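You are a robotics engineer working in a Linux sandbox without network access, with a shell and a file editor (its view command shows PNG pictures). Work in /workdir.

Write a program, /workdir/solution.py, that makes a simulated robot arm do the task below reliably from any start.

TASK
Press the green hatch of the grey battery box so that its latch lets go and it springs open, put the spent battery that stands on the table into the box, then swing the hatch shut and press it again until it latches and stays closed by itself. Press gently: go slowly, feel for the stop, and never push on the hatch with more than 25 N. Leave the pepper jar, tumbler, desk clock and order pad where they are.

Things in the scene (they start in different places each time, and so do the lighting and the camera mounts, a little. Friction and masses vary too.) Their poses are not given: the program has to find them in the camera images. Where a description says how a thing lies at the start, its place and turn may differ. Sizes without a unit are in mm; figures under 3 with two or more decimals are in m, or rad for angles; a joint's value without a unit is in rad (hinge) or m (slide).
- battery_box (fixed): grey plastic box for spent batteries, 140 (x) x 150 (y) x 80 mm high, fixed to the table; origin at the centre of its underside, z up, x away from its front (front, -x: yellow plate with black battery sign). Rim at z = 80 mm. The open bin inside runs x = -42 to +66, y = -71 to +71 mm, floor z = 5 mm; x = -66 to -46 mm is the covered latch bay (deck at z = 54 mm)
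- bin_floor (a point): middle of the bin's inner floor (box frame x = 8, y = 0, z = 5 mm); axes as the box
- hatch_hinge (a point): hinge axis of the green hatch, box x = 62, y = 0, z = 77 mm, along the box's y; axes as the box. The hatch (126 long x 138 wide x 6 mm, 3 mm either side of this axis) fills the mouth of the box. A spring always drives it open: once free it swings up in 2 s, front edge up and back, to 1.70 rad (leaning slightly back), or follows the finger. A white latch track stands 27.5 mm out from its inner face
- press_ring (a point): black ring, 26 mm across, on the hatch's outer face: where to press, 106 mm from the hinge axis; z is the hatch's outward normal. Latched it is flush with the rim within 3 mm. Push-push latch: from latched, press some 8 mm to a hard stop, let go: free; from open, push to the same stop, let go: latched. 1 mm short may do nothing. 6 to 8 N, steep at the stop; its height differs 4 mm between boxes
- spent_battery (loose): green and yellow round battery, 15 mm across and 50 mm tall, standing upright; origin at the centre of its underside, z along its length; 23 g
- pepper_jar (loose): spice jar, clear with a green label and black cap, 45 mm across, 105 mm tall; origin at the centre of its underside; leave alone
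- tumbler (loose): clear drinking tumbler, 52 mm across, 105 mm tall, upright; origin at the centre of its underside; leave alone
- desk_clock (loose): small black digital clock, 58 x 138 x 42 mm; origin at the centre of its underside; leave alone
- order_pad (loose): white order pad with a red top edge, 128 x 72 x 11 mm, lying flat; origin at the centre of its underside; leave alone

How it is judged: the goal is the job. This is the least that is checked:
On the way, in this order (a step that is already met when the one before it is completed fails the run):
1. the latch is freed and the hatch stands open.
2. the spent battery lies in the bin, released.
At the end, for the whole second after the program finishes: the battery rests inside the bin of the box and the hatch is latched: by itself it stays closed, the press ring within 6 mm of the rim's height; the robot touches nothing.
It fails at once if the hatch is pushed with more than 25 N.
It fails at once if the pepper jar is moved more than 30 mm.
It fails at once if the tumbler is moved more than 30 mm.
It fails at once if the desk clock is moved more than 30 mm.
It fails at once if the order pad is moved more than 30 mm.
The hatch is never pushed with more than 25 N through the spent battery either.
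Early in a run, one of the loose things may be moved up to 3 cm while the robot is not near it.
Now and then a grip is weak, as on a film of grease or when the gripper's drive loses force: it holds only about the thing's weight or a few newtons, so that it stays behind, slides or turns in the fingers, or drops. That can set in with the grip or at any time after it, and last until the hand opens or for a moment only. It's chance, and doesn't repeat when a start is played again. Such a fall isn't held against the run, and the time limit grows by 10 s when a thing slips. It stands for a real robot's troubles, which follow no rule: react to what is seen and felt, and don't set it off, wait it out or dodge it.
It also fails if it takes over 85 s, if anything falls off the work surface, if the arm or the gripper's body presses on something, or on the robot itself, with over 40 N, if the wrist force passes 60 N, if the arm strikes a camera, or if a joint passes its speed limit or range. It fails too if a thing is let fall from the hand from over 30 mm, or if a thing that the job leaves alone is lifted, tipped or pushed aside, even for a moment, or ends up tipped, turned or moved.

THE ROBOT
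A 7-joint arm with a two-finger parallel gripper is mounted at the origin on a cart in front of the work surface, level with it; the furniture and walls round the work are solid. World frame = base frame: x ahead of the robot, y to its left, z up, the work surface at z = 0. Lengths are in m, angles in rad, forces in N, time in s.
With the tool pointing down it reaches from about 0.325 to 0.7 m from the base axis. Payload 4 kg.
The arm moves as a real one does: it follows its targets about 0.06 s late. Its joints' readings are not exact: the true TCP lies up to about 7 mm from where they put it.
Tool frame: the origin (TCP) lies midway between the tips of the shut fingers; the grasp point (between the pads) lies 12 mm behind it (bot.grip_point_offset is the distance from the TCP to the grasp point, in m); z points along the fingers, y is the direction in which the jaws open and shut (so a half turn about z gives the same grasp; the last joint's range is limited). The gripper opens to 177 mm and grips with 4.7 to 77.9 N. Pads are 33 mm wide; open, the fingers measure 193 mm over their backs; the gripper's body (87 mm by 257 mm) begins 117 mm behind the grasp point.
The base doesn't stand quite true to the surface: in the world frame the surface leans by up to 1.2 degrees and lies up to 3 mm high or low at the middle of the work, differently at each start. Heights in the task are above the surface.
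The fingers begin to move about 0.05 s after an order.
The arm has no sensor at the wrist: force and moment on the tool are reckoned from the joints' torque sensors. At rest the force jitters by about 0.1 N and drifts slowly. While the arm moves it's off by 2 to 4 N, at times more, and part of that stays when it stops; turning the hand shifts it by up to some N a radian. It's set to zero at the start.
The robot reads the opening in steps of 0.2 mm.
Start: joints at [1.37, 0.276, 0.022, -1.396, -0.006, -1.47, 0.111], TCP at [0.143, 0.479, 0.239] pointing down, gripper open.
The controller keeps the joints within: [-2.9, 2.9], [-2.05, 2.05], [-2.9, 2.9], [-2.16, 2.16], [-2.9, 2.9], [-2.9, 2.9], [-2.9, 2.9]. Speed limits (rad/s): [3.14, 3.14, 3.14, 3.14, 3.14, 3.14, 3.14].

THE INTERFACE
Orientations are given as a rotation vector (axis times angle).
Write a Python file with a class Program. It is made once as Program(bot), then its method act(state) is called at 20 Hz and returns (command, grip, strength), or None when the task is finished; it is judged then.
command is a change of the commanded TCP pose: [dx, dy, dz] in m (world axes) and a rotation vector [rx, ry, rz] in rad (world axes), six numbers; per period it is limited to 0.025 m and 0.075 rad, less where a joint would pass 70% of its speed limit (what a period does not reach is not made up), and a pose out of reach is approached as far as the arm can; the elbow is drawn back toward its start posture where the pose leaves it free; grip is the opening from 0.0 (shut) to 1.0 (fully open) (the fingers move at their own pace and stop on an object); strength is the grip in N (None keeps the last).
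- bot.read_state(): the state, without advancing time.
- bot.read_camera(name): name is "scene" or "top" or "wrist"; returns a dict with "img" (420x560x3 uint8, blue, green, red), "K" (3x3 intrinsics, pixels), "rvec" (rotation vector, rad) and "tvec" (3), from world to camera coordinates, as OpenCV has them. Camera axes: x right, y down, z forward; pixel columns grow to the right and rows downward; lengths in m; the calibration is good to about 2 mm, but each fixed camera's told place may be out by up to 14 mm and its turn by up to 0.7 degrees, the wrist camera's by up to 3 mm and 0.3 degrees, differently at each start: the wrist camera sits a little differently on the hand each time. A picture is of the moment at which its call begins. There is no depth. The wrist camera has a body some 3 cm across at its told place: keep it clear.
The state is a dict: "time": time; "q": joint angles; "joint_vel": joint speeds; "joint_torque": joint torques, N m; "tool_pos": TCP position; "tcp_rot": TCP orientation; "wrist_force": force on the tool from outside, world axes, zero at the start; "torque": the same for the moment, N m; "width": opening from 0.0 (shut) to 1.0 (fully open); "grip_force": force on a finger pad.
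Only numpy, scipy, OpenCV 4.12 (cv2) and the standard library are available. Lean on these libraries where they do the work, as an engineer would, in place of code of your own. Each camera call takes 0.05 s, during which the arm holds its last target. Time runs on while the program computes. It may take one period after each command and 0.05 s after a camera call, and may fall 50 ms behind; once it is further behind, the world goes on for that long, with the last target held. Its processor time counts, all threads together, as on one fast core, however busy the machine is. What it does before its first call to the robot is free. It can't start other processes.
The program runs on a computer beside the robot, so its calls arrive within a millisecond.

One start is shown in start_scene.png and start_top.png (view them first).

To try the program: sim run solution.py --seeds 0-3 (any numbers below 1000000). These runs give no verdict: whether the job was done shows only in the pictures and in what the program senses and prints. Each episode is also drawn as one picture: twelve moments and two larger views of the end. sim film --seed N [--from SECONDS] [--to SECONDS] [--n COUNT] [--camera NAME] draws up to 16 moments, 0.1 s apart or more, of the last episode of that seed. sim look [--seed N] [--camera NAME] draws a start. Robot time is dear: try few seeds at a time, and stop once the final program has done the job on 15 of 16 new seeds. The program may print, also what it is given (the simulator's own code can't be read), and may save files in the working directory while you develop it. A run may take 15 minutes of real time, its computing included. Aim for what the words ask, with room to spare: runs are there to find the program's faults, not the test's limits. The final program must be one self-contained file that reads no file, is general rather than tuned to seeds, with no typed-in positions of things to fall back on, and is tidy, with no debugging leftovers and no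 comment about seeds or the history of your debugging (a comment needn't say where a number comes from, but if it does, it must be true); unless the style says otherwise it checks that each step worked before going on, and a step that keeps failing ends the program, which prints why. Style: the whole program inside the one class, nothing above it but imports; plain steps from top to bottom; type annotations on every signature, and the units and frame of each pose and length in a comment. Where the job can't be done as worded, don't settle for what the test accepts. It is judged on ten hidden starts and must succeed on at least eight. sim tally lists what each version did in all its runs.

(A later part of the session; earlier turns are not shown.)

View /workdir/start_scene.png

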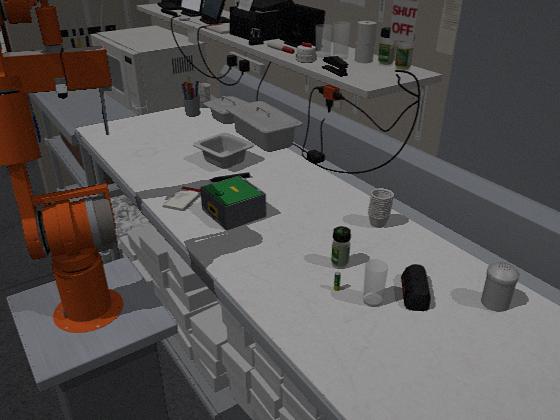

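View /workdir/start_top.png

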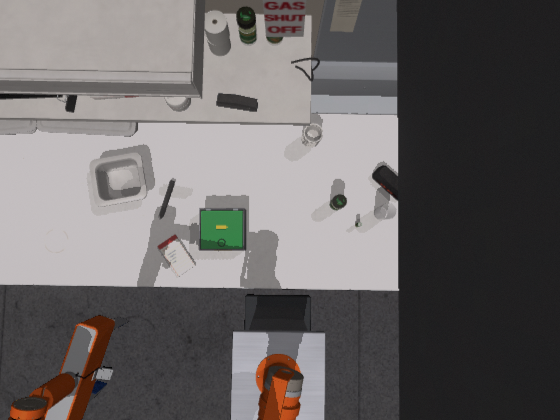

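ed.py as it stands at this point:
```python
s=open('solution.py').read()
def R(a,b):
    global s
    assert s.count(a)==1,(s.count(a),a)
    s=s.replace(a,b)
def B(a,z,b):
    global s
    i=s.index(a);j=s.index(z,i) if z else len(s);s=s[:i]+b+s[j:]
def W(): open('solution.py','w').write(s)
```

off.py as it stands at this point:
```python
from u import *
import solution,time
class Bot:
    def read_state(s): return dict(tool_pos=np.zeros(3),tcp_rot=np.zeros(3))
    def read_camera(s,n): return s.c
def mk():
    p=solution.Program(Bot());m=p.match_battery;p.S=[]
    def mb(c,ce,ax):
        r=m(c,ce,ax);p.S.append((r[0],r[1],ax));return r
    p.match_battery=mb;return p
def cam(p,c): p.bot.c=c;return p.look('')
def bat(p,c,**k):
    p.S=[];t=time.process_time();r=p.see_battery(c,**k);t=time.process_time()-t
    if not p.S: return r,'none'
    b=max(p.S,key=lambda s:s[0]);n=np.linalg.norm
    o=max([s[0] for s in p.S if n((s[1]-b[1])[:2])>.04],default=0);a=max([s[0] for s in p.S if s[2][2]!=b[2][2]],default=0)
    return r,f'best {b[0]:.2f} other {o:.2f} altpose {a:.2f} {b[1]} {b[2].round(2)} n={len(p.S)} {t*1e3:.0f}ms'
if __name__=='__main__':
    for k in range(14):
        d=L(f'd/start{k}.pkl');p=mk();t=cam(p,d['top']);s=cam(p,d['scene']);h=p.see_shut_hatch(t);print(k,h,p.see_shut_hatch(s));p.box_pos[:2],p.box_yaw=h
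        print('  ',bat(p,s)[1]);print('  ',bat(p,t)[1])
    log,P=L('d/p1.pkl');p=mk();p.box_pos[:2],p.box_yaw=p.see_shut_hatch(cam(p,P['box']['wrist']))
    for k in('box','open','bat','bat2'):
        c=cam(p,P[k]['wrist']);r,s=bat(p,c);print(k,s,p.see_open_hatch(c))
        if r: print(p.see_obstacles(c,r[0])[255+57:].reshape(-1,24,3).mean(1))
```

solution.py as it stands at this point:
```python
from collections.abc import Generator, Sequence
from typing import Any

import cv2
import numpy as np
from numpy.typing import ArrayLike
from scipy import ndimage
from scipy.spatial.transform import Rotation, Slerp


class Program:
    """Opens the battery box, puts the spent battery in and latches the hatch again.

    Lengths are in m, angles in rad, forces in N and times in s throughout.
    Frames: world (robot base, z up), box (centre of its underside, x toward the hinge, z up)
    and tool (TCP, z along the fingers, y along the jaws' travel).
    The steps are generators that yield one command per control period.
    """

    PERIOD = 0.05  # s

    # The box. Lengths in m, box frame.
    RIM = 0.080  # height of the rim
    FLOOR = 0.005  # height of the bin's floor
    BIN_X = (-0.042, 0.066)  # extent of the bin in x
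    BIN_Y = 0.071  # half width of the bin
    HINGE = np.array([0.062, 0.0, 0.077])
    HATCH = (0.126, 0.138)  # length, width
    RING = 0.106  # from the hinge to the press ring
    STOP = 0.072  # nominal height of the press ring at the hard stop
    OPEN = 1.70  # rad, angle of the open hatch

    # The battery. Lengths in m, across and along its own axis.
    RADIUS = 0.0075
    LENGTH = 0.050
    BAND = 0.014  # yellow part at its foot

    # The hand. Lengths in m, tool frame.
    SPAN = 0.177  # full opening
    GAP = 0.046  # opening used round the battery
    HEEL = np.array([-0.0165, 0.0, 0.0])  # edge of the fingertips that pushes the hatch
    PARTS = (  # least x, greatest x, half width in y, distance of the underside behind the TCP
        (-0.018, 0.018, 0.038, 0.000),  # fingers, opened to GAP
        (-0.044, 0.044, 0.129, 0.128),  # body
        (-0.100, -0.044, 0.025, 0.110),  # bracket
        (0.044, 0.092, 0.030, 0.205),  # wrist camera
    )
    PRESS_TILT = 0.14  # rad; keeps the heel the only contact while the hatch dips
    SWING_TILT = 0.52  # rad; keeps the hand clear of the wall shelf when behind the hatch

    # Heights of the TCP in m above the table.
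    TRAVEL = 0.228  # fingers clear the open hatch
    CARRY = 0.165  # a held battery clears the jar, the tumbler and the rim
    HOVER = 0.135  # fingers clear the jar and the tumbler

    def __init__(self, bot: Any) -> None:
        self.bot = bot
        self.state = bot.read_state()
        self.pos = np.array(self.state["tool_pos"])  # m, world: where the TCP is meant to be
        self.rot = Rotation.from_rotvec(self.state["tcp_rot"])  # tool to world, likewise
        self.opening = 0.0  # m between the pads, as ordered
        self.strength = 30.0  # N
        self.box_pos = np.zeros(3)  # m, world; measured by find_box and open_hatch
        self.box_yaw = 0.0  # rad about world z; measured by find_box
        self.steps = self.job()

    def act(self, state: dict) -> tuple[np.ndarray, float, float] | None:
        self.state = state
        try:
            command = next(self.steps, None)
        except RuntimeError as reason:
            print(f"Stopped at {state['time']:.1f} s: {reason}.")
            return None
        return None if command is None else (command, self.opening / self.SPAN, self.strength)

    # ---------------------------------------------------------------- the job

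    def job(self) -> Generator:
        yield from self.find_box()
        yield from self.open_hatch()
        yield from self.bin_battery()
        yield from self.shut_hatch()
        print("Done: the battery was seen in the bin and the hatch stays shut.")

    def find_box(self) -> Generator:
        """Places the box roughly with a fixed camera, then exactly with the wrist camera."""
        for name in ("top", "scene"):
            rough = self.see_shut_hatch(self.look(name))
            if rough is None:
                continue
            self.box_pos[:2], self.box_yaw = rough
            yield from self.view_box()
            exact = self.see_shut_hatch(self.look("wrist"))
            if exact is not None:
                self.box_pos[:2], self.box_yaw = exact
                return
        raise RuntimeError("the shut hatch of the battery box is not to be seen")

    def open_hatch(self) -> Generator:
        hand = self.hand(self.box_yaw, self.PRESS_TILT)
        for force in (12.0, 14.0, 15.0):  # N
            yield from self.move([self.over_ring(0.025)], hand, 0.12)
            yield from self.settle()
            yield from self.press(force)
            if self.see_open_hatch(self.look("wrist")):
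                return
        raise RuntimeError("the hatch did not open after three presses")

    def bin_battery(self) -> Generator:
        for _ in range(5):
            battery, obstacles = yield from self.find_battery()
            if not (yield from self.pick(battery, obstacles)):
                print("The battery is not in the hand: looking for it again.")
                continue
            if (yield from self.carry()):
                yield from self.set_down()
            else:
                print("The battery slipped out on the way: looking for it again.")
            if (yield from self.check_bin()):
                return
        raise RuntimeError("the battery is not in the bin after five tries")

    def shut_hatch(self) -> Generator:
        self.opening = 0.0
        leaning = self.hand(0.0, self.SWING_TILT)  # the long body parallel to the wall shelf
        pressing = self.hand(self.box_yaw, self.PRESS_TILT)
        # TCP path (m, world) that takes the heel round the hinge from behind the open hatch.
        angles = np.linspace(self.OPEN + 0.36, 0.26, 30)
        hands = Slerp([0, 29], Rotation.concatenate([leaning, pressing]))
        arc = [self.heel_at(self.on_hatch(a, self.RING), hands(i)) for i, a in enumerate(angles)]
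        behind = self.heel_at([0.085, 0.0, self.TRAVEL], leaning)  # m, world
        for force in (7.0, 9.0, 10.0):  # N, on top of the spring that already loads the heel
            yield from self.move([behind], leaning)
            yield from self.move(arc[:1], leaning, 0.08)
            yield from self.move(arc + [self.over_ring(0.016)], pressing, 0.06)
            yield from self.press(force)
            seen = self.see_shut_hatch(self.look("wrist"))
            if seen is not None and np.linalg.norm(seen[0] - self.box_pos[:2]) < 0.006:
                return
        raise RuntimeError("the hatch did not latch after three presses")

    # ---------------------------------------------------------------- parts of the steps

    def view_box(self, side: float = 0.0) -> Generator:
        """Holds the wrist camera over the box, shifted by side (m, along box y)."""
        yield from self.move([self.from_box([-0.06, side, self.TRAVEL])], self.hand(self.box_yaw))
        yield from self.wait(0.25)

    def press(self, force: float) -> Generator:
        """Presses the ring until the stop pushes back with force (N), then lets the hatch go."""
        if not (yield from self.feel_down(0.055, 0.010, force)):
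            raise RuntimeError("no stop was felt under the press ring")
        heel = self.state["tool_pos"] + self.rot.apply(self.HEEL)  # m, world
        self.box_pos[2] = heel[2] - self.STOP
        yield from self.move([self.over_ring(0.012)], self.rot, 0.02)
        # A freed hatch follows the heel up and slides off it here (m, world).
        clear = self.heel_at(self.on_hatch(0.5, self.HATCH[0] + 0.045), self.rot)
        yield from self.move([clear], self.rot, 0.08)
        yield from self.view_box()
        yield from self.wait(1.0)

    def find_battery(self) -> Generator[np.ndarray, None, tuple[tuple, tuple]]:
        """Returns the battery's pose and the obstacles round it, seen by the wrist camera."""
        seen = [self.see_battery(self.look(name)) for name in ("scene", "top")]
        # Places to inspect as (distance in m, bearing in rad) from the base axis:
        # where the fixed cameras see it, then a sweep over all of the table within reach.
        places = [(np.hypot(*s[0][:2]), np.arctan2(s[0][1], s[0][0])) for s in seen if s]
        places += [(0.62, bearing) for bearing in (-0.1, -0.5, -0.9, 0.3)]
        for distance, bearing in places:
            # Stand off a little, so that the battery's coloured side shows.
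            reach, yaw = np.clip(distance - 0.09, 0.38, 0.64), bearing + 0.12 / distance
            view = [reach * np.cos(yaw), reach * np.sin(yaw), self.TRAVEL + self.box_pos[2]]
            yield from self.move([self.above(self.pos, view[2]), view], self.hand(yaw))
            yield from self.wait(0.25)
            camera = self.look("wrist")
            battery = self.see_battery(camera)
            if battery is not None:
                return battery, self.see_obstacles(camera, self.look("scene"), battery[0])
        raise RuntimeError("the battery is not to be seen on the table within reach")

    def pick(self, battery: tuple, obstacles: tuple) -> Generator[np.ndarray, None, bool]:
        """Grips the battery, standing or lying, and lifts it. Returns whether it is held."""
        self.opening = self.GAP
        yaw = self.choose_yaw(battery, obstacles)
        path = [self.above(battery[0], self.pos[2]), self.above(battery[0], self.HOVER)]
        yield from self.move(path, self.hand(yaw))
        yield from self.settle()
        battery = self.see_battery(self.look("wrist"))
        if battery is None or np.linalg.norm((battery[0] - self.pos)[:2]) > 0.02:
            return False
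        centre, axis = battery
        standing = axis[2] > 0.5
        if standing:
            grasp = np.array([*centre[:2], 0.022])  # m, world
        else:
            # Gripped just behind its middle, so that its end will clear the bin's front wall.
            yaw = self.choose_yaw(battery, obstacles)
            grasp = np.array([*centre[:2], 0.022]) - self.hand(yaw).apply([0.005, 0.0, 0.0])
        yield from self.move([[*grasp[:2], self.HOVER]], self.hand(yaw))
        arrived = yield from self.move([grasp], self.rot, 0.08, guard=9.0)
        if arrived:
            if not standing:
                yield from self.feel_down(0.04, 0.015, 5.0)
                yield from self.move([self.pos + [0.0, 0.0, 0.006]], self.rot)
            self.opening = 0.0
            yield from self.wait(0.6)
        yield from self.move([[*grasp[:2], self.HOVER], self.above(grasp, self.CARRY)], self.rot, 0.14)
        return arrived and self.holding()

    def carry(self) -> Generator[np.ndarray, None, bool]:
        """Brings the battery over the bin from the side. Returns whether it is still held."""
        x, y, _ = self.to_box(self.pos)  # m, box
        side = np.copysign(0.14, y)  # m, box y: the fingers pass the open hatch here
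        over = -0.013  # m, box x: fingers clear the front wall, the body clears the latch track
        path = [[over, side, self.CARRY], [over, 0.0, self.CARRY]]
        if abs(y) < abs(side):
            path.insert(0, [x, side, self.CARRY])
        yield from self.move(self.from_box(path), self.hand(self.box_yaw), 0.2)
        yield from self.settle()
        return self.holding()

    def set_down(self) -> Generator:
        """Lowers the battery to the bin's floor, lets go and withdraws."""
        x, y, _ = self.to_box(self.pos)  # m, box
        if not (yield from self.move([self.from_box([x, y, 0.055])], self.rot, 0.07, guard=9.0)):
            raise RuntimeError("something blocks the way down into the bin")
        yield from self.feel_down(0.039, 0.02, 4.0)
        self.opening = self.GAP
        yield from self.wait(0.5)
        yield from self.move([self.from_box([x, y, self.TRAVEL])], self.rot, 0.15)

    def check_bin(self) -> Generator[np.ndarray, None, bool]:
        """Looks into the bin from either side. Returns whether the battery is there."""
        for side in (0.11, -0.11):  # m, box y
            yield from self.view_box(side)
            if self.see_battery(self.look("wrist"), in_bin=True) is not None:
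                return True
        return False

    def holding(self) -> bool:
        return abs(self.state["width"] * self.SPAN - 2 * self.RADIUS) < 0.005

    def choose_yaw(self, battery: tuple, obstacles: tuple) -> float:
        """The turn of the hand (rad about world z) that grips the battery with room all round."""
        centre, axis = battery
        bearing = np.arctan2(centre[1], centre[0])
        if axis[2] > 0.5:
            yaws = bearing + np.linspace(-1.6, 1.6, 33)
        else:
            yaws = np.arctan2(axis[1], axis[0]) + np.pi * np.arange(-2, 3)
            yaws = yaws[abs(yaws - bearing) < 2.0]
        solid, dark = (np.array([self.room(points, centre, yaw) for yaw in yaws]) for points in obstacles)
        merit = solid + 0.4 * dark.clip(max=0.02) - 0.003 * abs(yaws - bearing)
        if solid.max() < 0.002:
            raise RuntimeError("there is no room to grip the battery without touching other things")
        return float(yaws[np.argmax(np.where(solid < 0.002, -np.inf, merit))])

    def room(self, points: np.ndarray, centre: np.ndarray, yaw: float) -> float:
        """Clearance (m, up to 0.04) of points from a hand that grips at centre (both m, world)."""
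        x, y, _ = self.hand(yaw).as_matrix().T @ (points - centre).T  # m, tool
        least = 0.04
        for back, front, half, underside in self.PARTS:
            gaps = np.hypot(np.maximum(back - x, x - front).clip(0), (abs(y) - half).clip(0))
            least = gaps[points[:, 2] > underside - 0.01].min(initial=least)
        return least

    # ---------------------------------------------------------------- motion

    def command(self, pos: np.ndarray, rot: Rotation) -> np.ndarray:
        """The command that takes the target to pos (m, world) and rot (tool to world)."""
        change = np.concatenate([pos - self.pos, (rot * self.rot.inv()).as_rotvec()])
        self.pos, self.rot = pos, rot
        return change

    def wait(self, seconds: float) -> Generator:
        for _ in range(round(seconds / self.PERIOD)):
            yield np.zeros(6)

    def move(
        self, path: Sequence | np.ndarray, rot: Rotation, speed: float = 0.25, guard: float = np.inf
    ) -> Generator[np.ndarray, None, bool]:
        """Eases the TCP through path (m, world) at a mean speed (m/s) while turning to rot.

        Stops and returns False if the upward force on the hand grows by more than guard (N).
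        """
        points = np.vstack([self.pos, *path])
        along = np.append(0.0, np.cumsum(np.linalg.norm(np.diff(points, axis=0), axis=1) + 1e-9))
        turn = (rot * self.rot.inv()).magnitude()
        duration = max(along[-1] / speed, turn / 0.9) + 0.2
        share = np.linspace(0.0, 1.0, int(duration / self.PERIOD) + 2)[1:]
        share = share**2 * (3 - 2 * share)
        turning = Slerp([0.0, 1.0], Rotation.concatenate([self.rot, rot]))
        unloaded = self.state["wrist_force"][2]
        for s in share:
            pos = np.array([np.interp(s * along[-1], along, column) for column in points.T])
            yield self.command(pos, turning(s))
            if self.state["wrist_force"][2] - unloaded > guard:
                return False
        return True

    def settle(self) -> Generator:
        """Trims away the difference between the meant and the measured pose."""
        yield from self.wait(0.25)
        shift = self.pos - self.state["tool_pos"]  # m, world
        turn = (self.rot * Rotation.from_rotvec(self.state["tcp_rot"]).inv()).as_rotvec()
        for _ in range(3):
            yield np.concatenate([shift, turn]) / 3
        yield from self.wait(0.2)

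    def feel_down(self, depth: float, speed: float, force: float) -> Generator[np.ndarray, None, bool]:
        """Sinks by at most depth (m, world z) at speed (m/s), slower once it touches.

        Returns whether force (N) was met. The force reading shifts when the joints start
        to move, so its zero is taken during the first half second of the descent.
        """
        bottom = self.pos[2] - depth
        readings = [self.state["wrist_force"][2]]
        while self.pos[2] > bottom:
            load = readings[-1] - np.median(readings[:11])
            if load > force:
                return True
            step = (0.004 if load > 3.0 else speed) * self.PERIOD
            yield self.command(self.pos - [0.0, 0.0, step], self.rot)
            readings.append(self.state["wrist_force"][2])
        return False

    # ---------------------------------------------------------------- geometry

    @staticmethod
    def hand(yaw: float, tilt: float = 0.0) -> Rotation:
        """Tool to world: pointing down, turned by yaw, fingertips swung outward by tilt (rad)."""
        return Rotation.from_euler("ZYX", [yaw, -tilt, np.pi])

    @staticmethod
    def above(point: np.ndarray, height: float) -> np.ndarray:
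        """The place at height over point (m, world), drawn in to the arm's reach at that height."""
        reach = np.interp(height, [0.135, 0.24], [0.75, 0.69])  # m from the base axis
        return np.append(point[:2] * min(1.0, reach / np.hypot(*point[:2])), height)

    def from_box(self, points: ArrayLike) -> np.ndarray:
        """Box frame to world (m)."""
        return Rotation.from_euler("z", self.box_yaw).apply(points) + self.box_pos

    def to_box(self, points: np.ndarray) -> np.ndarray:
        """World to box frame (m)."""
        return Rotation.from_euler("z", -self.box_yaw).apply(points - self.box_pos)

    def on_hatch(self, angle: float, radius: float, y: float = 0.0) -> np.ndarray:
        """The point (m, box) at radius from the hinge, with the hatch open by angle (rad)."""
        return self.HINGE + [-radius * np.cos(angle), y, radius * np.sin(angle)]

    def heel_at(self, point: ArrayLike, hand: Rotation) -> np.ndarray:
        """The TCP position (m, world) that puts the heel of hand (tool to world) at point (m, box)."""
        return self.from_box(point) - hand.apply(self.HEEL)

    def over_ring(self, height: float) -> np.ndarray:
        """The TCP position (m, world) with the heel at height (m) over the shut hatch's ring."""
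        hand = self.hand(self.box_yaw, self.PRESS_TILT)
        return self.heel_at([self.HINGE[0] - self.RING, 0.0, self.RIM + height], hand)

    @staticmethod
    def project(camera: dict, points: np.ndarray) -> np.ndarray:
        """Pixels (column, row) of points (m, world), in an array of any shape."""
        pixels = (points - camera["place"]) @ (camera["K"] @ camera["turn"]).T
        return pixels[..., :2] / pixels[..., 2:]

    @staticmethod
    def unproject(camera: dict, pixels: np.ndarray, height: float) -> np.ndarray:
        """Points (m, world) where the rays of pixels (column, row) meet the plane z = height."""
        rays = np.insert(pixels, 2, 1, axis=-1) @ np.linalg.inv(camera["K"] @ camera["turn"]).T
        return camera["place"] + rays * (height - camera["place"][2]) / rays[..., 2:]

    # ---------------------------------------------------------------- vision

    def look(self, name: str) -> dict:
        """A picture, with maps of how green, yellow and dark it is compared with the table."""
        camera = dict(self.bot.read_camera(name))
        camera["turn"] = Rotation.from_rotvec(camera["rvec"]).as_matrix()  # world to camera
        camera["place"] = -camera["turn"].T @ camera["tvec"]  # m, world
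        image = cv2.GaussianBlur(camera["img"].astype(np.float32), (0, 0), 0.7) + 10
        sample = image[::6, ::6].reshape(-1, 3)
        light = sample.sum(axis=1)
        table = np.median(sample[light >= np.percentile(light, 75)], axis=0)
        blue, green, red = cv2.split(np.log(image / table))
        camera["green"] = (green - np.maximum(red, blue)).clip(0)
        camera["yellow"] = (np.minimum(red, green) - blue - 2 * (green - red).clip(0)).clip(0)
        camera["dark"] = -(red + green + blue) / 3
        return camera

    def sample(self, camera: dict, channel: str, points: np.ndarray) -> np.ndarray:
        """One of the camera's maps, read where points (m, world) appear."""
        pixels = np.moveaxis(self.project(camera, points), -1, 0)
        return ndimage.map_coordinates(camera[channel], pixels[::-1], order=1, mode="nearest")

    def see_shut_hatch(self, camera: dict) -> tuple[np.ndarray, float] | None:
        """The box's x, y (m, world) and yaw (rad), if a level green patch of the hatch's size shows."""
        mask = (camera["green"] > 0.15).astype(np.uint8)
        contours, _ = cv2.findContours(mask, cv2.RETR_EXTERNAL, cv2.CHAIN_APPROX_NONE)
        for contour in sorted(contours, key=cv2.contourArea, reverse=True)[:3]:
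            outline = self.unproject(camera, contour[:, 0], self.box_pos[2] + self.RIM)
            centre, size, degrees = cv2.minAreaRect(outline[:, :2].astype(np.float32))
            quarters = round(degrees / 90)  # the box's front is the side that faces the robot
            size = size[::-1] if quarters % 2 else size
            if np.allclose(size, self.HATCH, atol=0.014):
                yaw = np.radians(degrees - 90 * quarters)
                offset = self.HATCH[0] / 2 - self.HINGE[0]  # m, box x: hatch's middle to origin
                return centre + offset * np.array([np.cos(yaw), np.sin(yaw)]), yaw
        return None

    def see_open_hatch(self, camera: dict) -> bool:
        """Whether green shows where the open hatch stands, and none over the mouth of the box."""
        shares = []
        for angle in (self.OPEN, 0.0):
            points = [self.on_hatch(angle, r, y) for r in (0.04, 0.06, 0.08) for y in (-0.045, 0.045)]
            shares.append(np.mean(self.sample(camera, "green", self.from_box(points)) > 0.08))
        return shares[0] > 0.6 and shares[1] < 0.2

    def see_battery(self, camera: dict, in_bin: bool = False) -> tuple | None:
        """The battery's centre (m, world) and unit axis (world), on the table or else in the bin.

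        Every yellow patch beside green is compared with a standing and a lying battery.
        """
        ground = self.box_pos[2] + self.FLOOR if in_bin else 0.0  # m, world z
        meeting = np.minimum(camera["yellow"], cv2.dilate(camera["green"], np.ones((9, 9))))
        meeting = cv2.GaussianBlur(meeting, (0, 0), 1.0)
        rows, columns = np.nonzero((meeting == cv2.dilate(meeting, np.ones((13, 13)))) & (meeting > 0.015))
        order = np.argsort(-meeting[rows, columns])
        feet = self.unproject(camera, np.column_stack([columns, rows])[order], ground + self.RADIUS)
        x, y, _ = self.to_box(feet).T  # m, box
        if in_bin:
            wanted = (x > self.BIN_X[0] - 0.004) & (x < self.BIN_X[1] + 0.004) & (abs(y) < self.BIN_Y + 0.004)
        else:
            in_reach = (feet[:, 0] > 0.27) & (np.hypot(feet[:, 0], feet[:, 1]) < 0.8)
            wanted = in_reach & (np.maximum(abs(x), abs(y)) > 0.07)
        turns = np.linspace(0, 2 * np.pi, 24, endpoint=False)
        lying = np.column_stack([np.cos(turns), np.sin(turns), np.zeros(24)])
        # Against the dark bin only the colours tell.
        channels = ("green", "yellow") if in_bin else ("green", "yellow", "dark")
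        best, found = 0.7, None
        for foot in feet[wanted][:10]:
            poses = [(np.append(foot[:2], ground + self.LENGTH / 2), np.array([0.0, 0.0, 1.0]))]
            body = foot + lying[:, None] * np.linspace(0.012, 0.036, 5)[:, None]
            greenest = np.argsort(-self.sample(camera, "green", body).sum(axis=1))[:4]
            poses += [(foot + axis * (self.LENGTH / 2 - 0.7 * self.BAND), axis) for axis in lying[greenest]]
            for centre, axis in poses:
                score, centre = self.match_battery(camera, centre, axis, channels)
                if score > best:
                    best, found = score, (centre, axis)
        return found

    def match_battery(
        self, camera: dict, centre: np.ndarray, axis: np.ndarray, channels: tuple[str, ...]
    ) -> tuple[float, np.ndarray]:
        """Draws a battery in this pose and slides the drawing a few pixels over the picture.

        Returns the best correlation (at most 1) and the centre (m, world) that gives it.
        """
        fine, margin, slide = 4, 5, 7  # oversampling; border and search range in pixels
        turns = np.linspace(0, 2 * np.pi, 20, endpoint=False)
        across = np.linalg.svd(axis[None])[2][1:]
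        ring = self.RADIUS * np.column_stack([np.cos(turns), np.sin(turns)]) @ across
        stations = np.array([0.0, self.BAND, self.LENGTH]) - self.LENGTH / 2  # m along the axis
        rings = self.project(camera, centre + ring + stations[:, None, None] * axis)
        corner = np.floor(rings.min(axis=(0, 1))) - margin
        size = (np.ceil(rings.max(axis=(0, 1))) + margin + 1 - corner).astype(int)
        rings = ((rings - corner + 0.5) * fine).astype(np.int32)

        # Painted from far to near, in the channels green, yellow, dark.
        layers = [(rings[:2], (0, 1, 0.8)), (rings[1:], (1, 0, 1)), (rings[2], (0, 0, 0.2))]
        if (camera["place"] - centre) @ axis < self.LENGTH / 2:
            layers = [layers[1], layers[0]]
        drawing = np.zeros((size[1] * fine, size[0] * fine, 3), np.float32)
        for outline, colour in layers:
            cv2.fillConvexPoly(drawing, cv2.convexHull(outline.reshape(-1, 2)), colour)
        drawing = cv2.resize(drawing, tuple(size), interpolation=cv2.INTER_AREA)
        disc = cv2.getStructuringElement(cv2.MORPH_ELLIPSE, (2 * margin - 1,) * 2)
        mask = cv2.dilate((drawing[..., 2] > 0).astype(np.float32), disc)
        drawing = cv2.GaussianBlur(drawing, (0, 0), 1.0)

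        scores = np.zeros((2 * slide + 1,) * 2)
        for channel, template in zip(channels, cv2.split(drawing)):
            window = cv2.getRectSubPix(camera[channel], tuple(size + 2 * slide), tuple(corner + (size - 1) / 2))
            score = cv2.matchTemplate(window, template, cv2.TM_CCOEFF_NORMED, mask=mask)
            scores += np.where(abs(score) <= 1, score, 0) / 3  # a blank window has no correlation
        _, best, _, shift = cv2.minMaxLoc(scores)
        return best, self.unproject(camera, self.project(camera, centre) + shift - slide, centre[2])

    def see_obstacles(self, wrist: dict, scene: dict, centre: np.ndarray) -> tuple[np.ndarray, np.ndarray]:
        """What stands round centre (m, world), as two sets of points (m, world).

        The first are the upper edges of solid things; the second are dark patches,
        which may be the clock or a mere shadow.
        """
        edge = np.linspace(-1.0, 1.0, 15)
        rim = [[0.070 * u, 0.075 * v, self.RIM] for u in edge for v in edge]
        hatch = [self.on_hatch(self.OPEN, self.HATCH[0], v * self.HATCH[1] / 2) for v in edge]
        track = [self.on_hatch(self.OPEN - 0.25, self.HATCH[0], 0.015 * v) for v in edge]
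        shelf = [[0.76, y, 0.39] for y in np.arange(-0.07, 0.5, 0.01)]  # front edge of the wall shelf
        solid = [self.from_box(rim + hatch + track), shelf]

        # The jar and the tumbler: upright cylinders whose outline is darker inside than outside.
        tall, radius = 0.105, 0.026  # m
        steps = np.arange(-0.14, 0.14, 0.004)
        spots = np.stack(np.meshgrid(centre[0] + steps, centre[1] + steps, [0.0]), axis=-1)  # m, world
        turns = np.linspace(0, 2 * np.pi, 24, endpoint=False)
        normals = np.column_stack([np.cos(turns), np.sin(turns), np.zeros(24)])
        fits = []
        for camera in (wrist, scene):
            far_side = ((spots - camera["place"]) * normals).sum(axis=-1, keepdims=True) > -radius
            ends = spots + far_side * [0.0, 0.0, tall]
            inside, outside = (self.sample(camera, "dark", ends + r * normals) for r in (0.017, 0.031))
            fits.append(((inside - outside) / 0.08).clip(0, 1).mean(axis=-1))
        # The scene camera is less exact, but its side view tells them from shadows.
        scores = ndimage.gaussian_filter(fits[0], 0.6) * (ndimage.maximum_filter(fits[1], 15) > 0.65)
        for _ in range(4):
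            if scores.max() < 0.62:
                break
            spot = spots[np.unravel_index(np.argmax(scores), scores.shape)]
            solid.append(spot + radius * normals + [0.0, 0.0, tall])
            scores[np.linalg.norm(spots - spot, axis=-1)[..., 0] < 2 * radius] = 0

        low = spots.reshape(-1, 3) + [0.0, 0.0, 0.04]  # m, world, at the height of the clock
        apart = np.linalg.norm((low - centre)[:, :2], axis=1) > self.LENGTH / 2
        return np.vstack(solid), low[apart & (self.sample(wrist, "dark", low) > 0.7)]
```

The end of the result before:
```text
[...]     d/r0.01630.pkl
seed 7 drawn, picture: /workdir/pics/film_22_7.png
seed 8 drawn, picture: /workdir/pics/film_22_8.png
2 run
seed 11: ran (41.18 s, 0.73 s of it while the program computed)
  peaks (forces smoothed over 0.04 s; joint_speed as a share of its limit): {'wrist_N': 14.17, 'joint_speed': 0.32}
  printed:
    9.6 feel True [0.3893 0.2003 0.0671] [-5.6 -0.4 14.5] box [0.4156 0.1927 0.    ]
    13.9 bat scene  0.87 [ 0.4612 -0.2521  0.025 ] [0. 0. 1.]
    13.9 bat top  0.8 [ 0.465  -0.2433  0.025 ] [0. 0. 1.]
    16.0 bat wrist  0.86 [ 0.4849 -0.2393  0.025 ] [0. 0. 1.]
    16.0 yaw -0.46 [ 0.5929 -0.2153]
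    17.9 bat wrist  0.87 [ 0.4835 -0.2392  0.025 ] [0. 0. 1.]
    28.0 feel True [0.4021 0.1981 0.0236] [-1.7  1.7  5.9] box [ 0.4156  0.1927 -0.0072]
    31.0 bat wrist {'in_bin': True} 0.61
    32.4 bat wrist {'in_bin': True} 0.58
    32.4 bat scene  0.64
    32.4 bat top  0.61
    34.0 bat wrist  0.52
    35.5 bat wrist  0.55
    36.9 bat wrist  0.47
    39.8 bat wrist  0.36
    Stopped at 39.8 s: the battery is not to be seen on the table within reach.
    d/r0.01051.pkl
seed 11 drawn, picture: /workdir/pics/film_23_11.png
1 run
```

```bash
cd /workdir; mkdir -p d/a; mv d/r*.pkl d/a/; cat > o2.py <<'E'
from off import *
import glob
R=[[],[],[]];V=[]
for f in sorted(glob.glob('d/a/r*.pkl')):
    log,P=L(f);first=True;fb=True
    for i,(n,t,st,c,bp,by) in enumerate(P):
        p=mk();p.box_pos,p.box_yaw=bp,by
        if t=='check_bin' and first:
            first=False;c=cam(p,c);x,y=p.project(c,p.from_box([-.013,0,.03])).astype(int);k=lambda a:a[y-17:y+17,x-17:x+17]
            print(f,k(c['green']).max(),k(c['yellow']).max(),bat(p,c,in_bin=True)[1])
            for j,a in enumerate([cv2.convertScaleAbs(k(c['img']),alpha=1.7)]+[cv2.applyColorMap(np.uint8(np.clip(k(c[q])/.3,0,1)*255),2) for q in('green','yellow')]):R[j].append(cv2.resize(a,(238,238),interpolation=0))
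        if t=='find_battery' and n=='wrist' and fb:
            fb=False;c=cam(p,c);r,s=bat(p,c);sc=cam(p,[q for q in P[:i+2] if q[0]=='scene'][-1][3]);so,da=p.see_obstacles(c,sc,r[0]);im=c['img'].copy()
            for q in p.project(c,so).astype(int): cv2.circle(im,tuple(map(int,q)),1,(0,0,255))
            V.append(cv2.putText(im[:330],f[4:],(5,20),0,.6,(0,0,255),2))
mont(sum(R,[]),len(R[0]));mont(V,3,'m2.png')
E
python3 o2.py
```

View /workdir/m.png

View /workdir/m2.png

```text
Traceback (most recent call last):
  File "/workdir/o2.py", line 13, in <module>
    fb=False;c=cam(p,c);r,s=bat(p,c);sc=cam(p,[q for q in P[:i+2] if q[0]=='scene'][-1][3]);so,da=p.see_obstacles(c,sc,r[0]);im=c['img'].copy()
                            ~~~^^^^^
  File "/workdir/off.py", line 13, in bat
    p.S=[];t=time.process_time();r=p.see_battery(c,**k);t=time.process_time()-t
                                   ~~~~~~~~~~~~~^^^^^^^
  File "/workdir/solution.py", line 446, in see_battery
    score, centre = self.match_battery(camera, centre, axis, channels)
                    ~~~~~~~~~~~~~~~~~~^^^^^^^^^^^^^^^^^^^^^^^^^^^^^^^^
TypeError: mk.<locals>.mb() takes 3 positional arguments but 4 were given
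```

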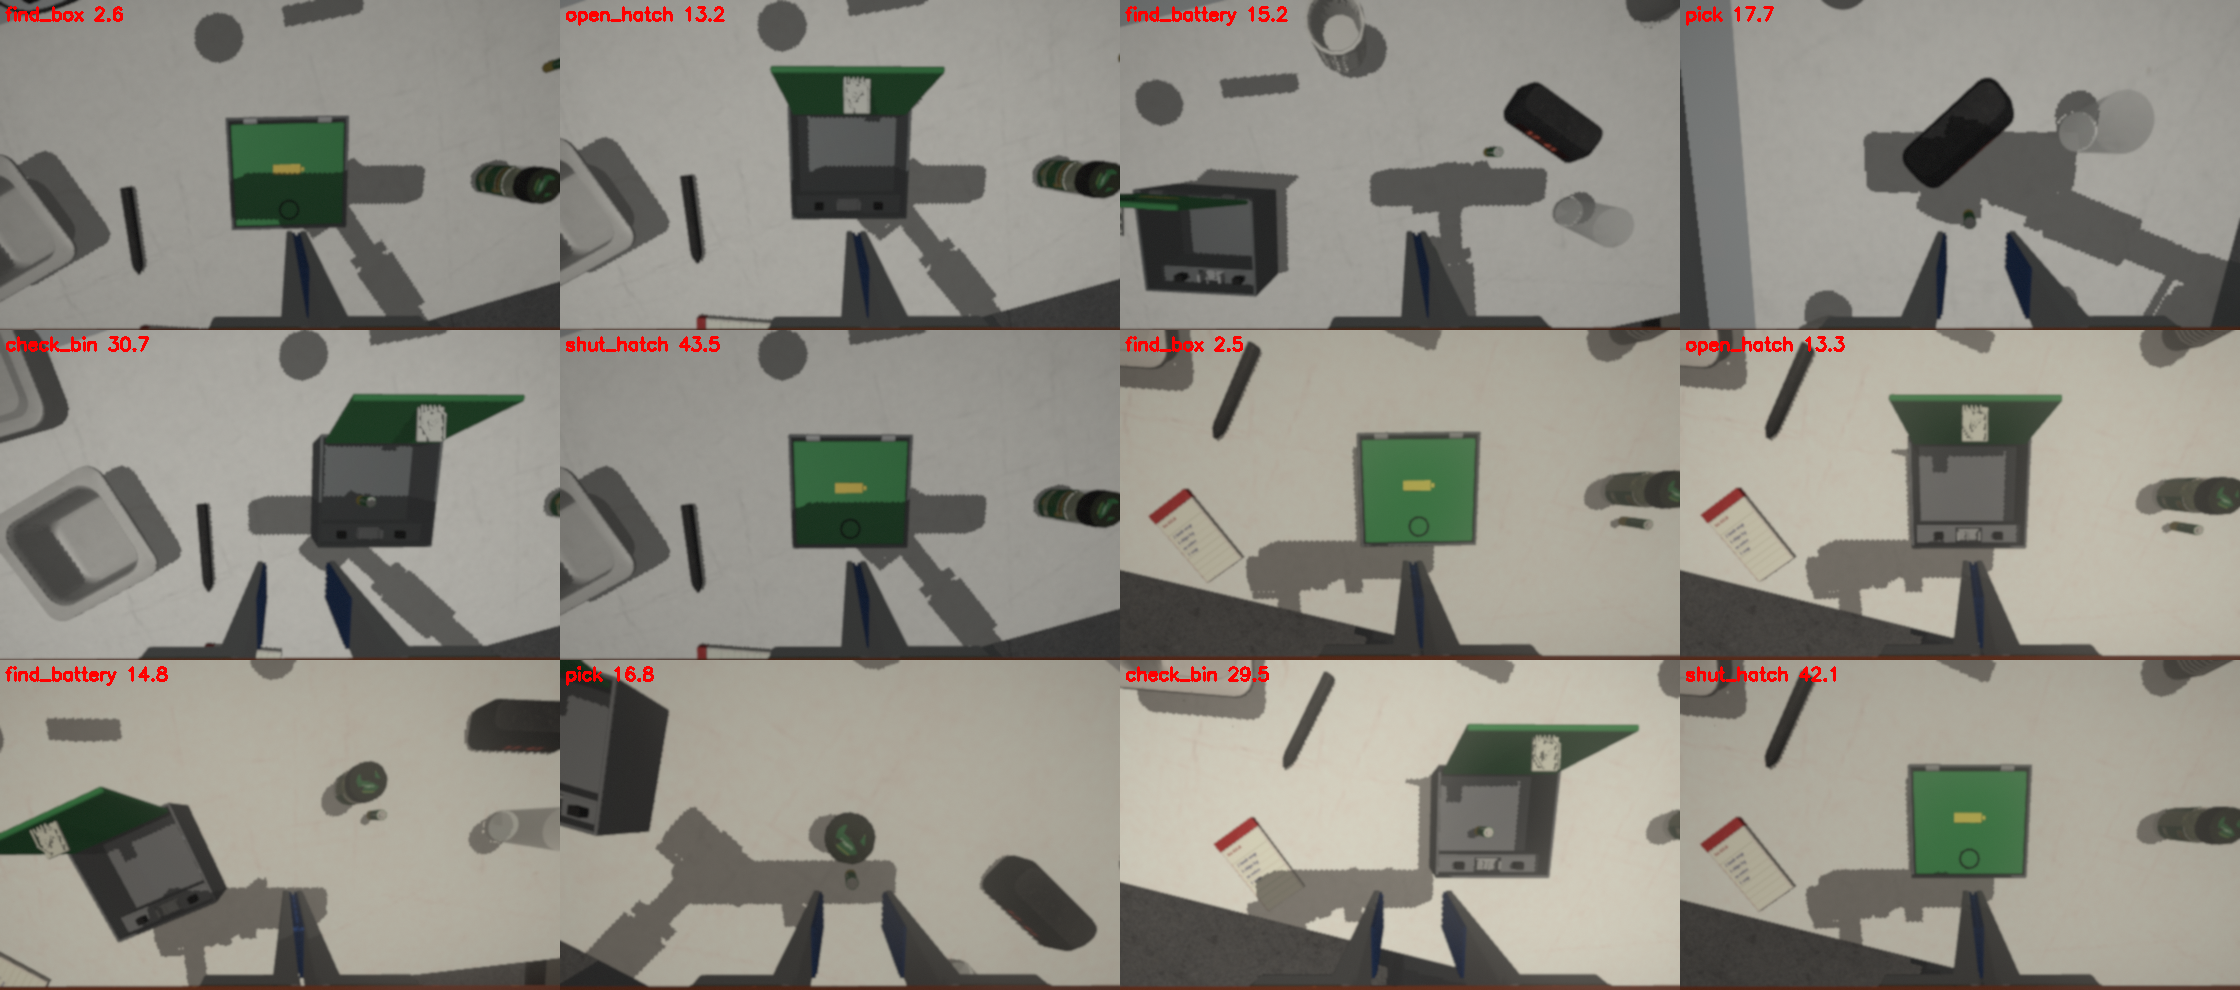

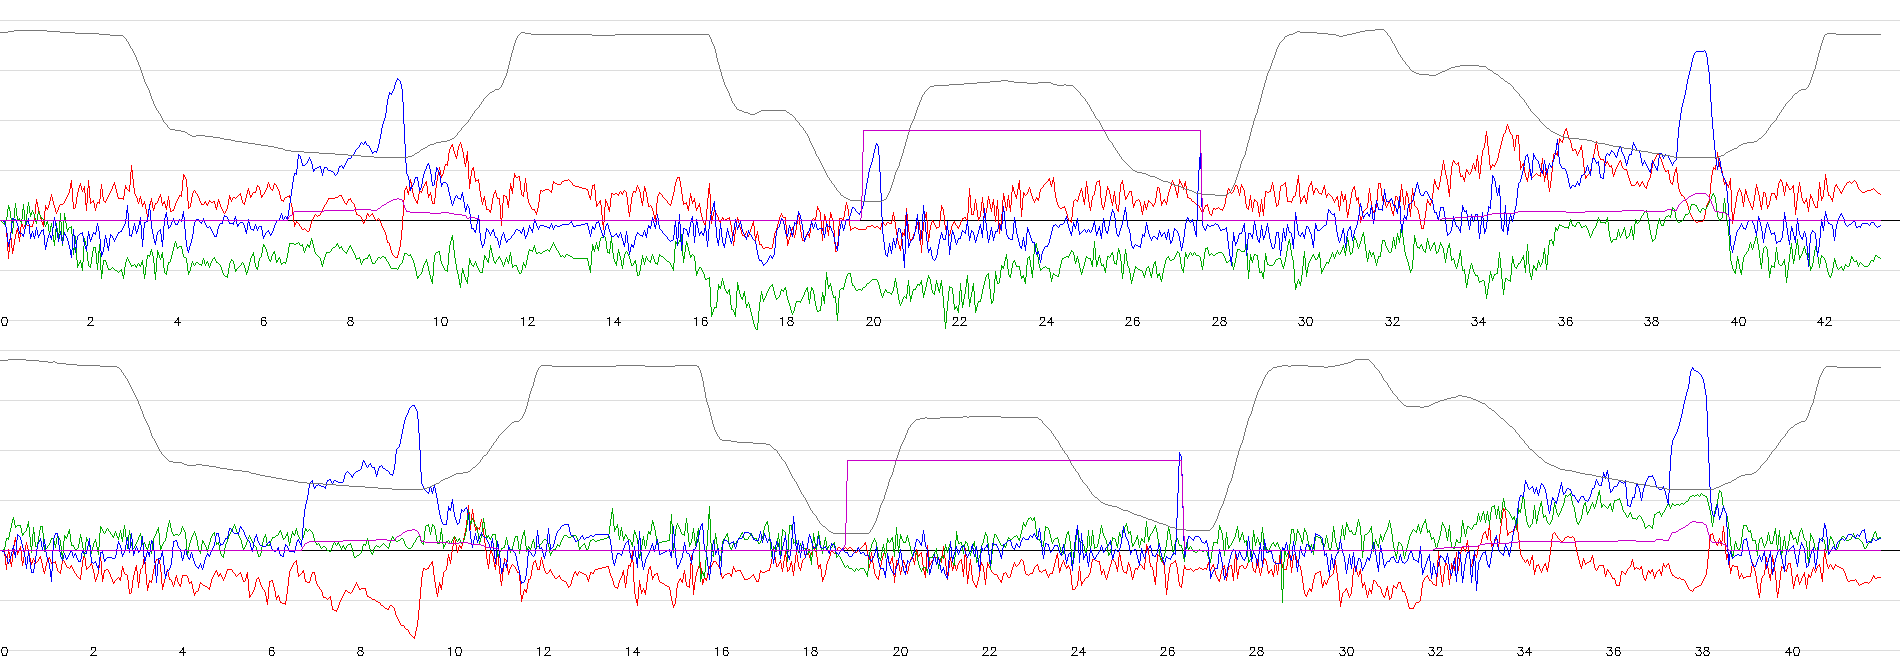

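```bash
cd /workdir; python3 - <<'E'
from ed import *
R("score, 0) / 3  #","score, 0) / len(channels)  #")
W()
E
sed -i 's/def mb(c,ce,ax)/def mb(c,ce,ax,ch)/; s/r=m(c,ce,ax)/r=m(c,ce,ax,ch)/' off.py; python3 o2.py
```

View /workdir/m.png

View /workdir/m2.png

```text
d/a/r0.01051.pkl 0.33711743 0.4726926 best 0.92 other 0.00 altpose 0.47 [0.4013 0.1966 0.0228] [0. 0. 1.] n=5 14ms
d/a/r0.01467.pkl 0.32332838 0.4461646 best 0.93 other 0.00 altpose 0.46 [ 0.531  -0.0237  0.026 ] [0. 0. 1.] n=5 13ms
d/a/r0.01630.pkl 0.30747437 0.42920136 best 0.82 other 0.61 altpose 0.61 [0.3796 0.3032 0.0302] [0. 0. 1.] n=35 85ms
d/a/r0.02982.pkl 0.25924098 0.4246974 best 0.93 other 0.00 altpose 0.50 [0.603  0.1596 0.0339] [0. 0. 1.] n=5 13ms
d/a/r0.03008.pkl 0.1973958 0.2719109 best 0.77 other 0.60 altpose 0.60 [0.5291 0.0348 0.0343] [0. 0. 1.] n=35 85ms
d/a/r0.03031.pkl 0.11329055 0.18227232 best 0.85 other 0.00 altpose 0.44 [0.524  0.1285 0.0315] [0. 0. 1.] n=5 13ms
d/a/r0.03472.pkl 0.27497733 0.40250313 best 0.92 other 0.00 altpose 0.47 [0.4891 0.0782 0.0286] [0. 0. 1.] n=5 13ms
```

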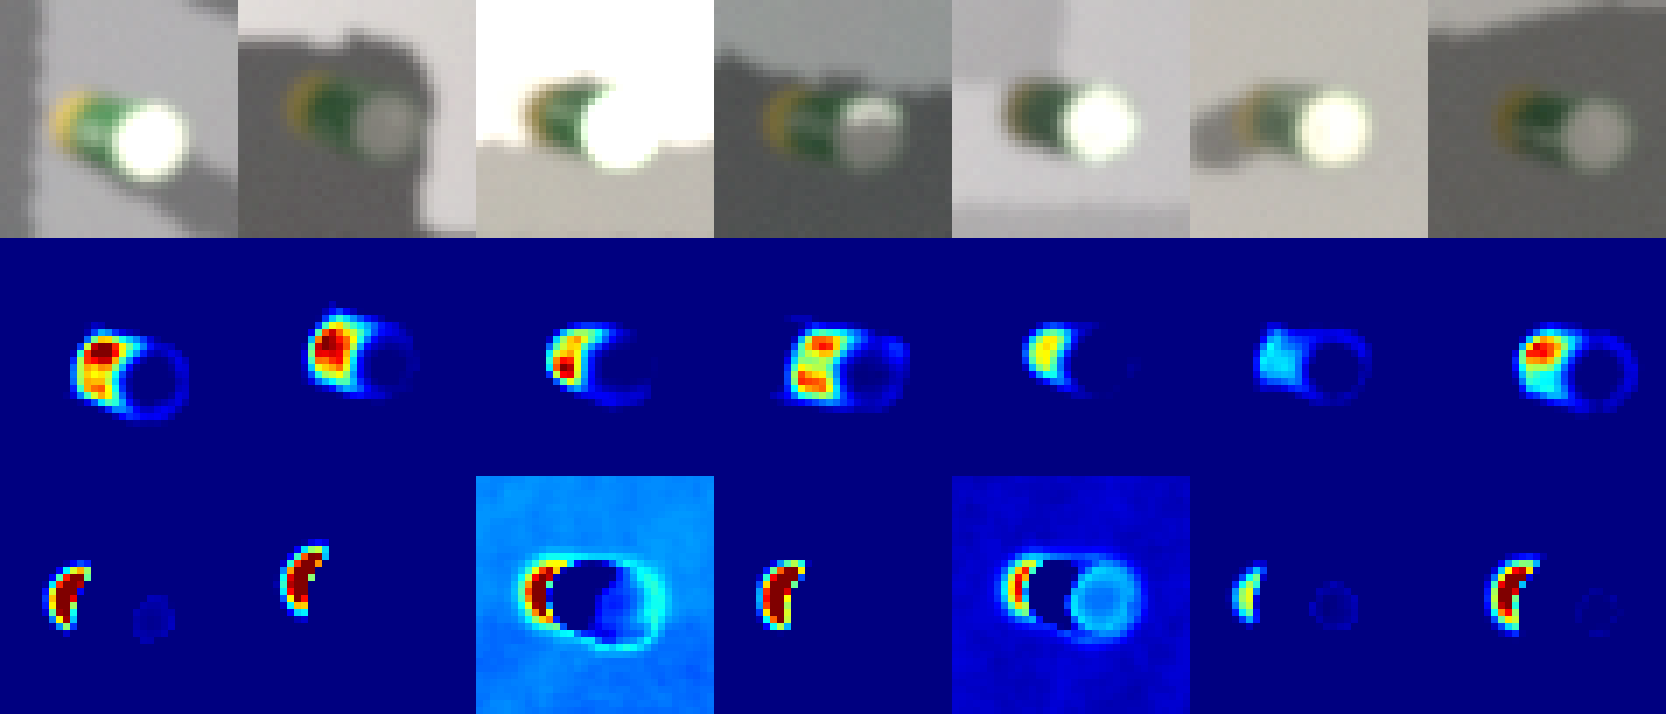

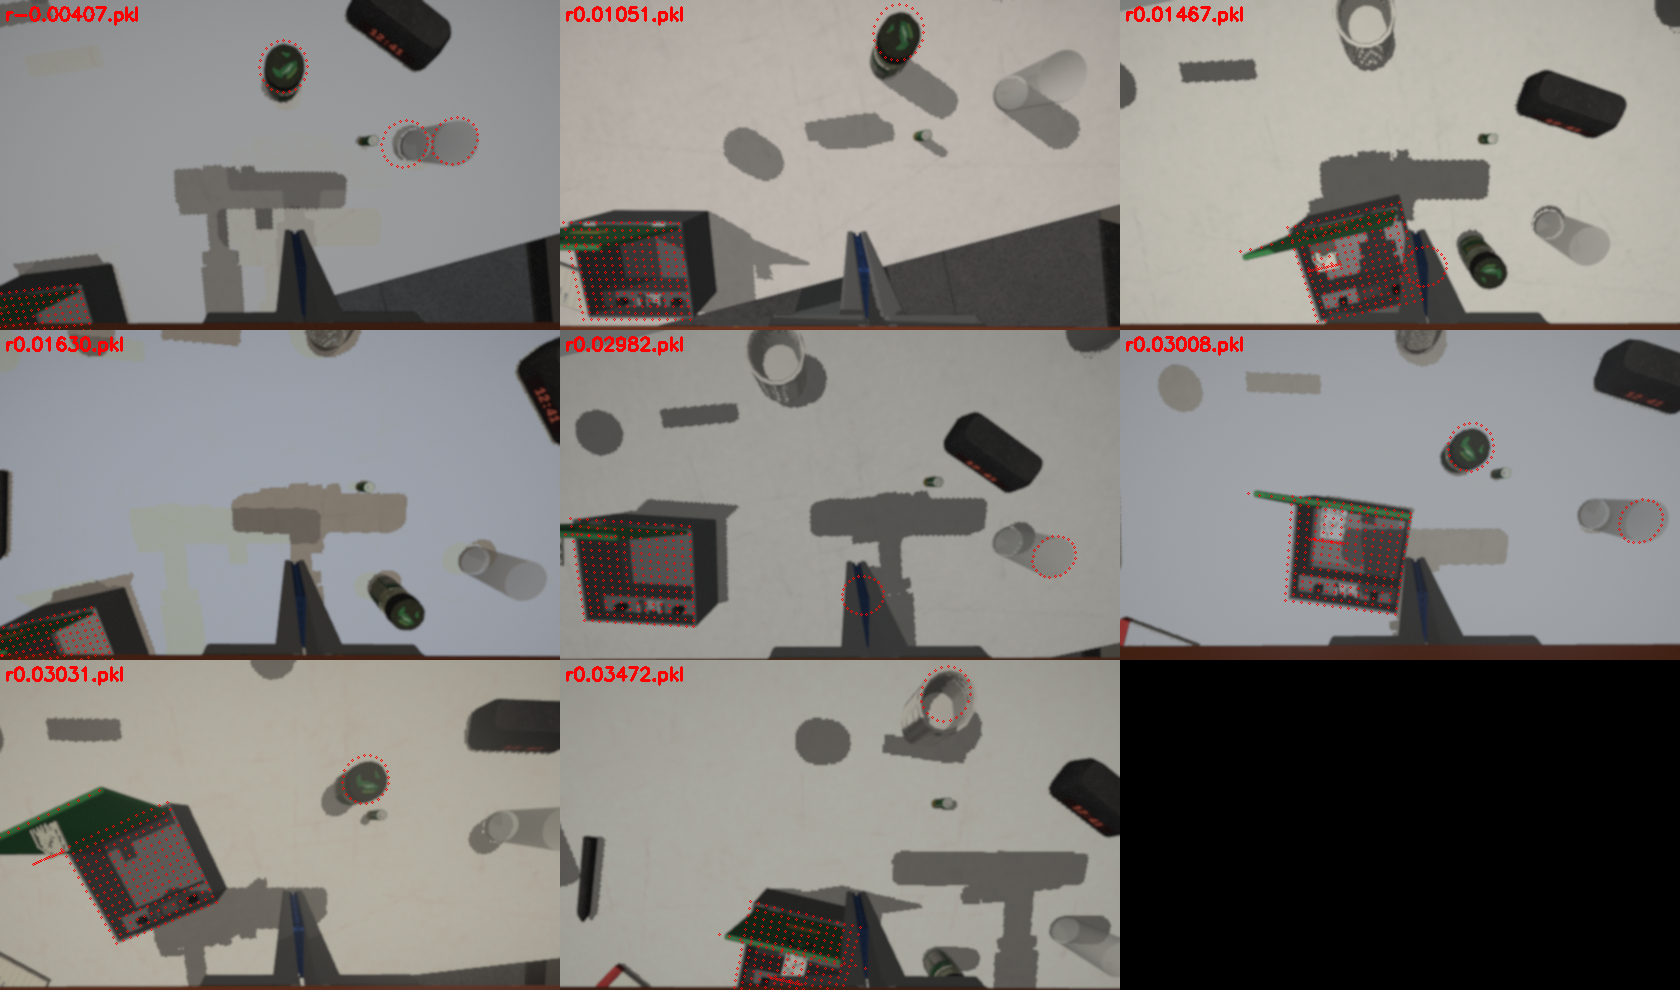

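```bash
cd /workdir; cat > o3.py <<'E'
from off import *
import glob
d1=L('d/start1.pkl');o=[]
for k in range(14):
    d=L(f'd/start{k}.pkl');rs=[]
    for n,(x,y) in (('scene',(368,90)),('top',(308,116))):
        t=d1[n]['img'][y-8:y+9,x-14:x+15];w=d[n]['img'][y-38:y+39,x-44:x+45];_,s,_,l=cv2.minMaxLoc(cv2.matchTemplate(w,t,cv2.TM_CCOEFF_NORMED));rs.append(ray(d[n],(x+l[0]-30,y+l[1]-30)))
    o.append(tri(rs))
print(np.percentile(o,[25,50,75],axis=0))
D=[L(f)[1] for f in sorted(glob.glob('d/a/r*.pkl'))]
def th(a): return cv2.morphologyEx(a,cv2.MORPH_TOPHAT,np.ones((21,21)))
for name,fn in dict(base=lambda c:None,sq=lambda c:c.update(yellow=c['yellow']**2/.12),top=lambda c:c.update(yellow=th(c['yellow'])),both=lambda c:c.update(yellow=th(c['yellow'])**2/.12)).items():
    T=[];F=[]
    for P in D:
        done=False
        for n,t,st,c,bp,by in P:
            if t=='check_bin': done=True
            if n=='wrist' and t in('find_battery','pick','check_bin','open_hatch'):
                p=mk();p.box_pos,p.box_yaw=bp,by;c=cam(p,c);fn(c);r,s=bat(p,c,in_bin=t in('check_bin','open_hatch'));s=s.split()
                b,o=(float(s[1]),float(s[3])) if len(s)>1 else (0,0)
                if t=='open_hatch' or (done and t=='find_battery'): F.append(b)
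                else: T.append(b);F.append(o)
    print(name,sorted(T)[:8],sorted(F)[-6:])
E
python3 o3.py
```

```text
[[ 0.7539 -0.0721  0.3958]
 [ 0.7587 -0.0696  0.3997]
 [ 0.7635 -0.0647  0.4064]]
base [0.73, 0.76, 0.77, 0.77, 0.77, 0.78, 0.82, 0.84] [0.59, 0.59, 0.6, 0.61, 0.61, 0.61]
sq [0.76, 0.76, 0.8, 0.81, 0.81, 0.81, 0.81, 0.82] [0.55, 0.55, 0.56, 0.6, 0.61, 0.62]
top [0.76, 0.77, 0.78, 0.81, 0.84, 0.85, 0.85, 0.85] [0.55, 0.56, 0.56, 0.57, 0.59, 0.63]
both [0.76, 0.78, 0.79, 0.8, 0.81, 0.81, 0.82, 0.82] [0.5, 0.5, 0.51, 0.51, 0.55, 0.55]
```

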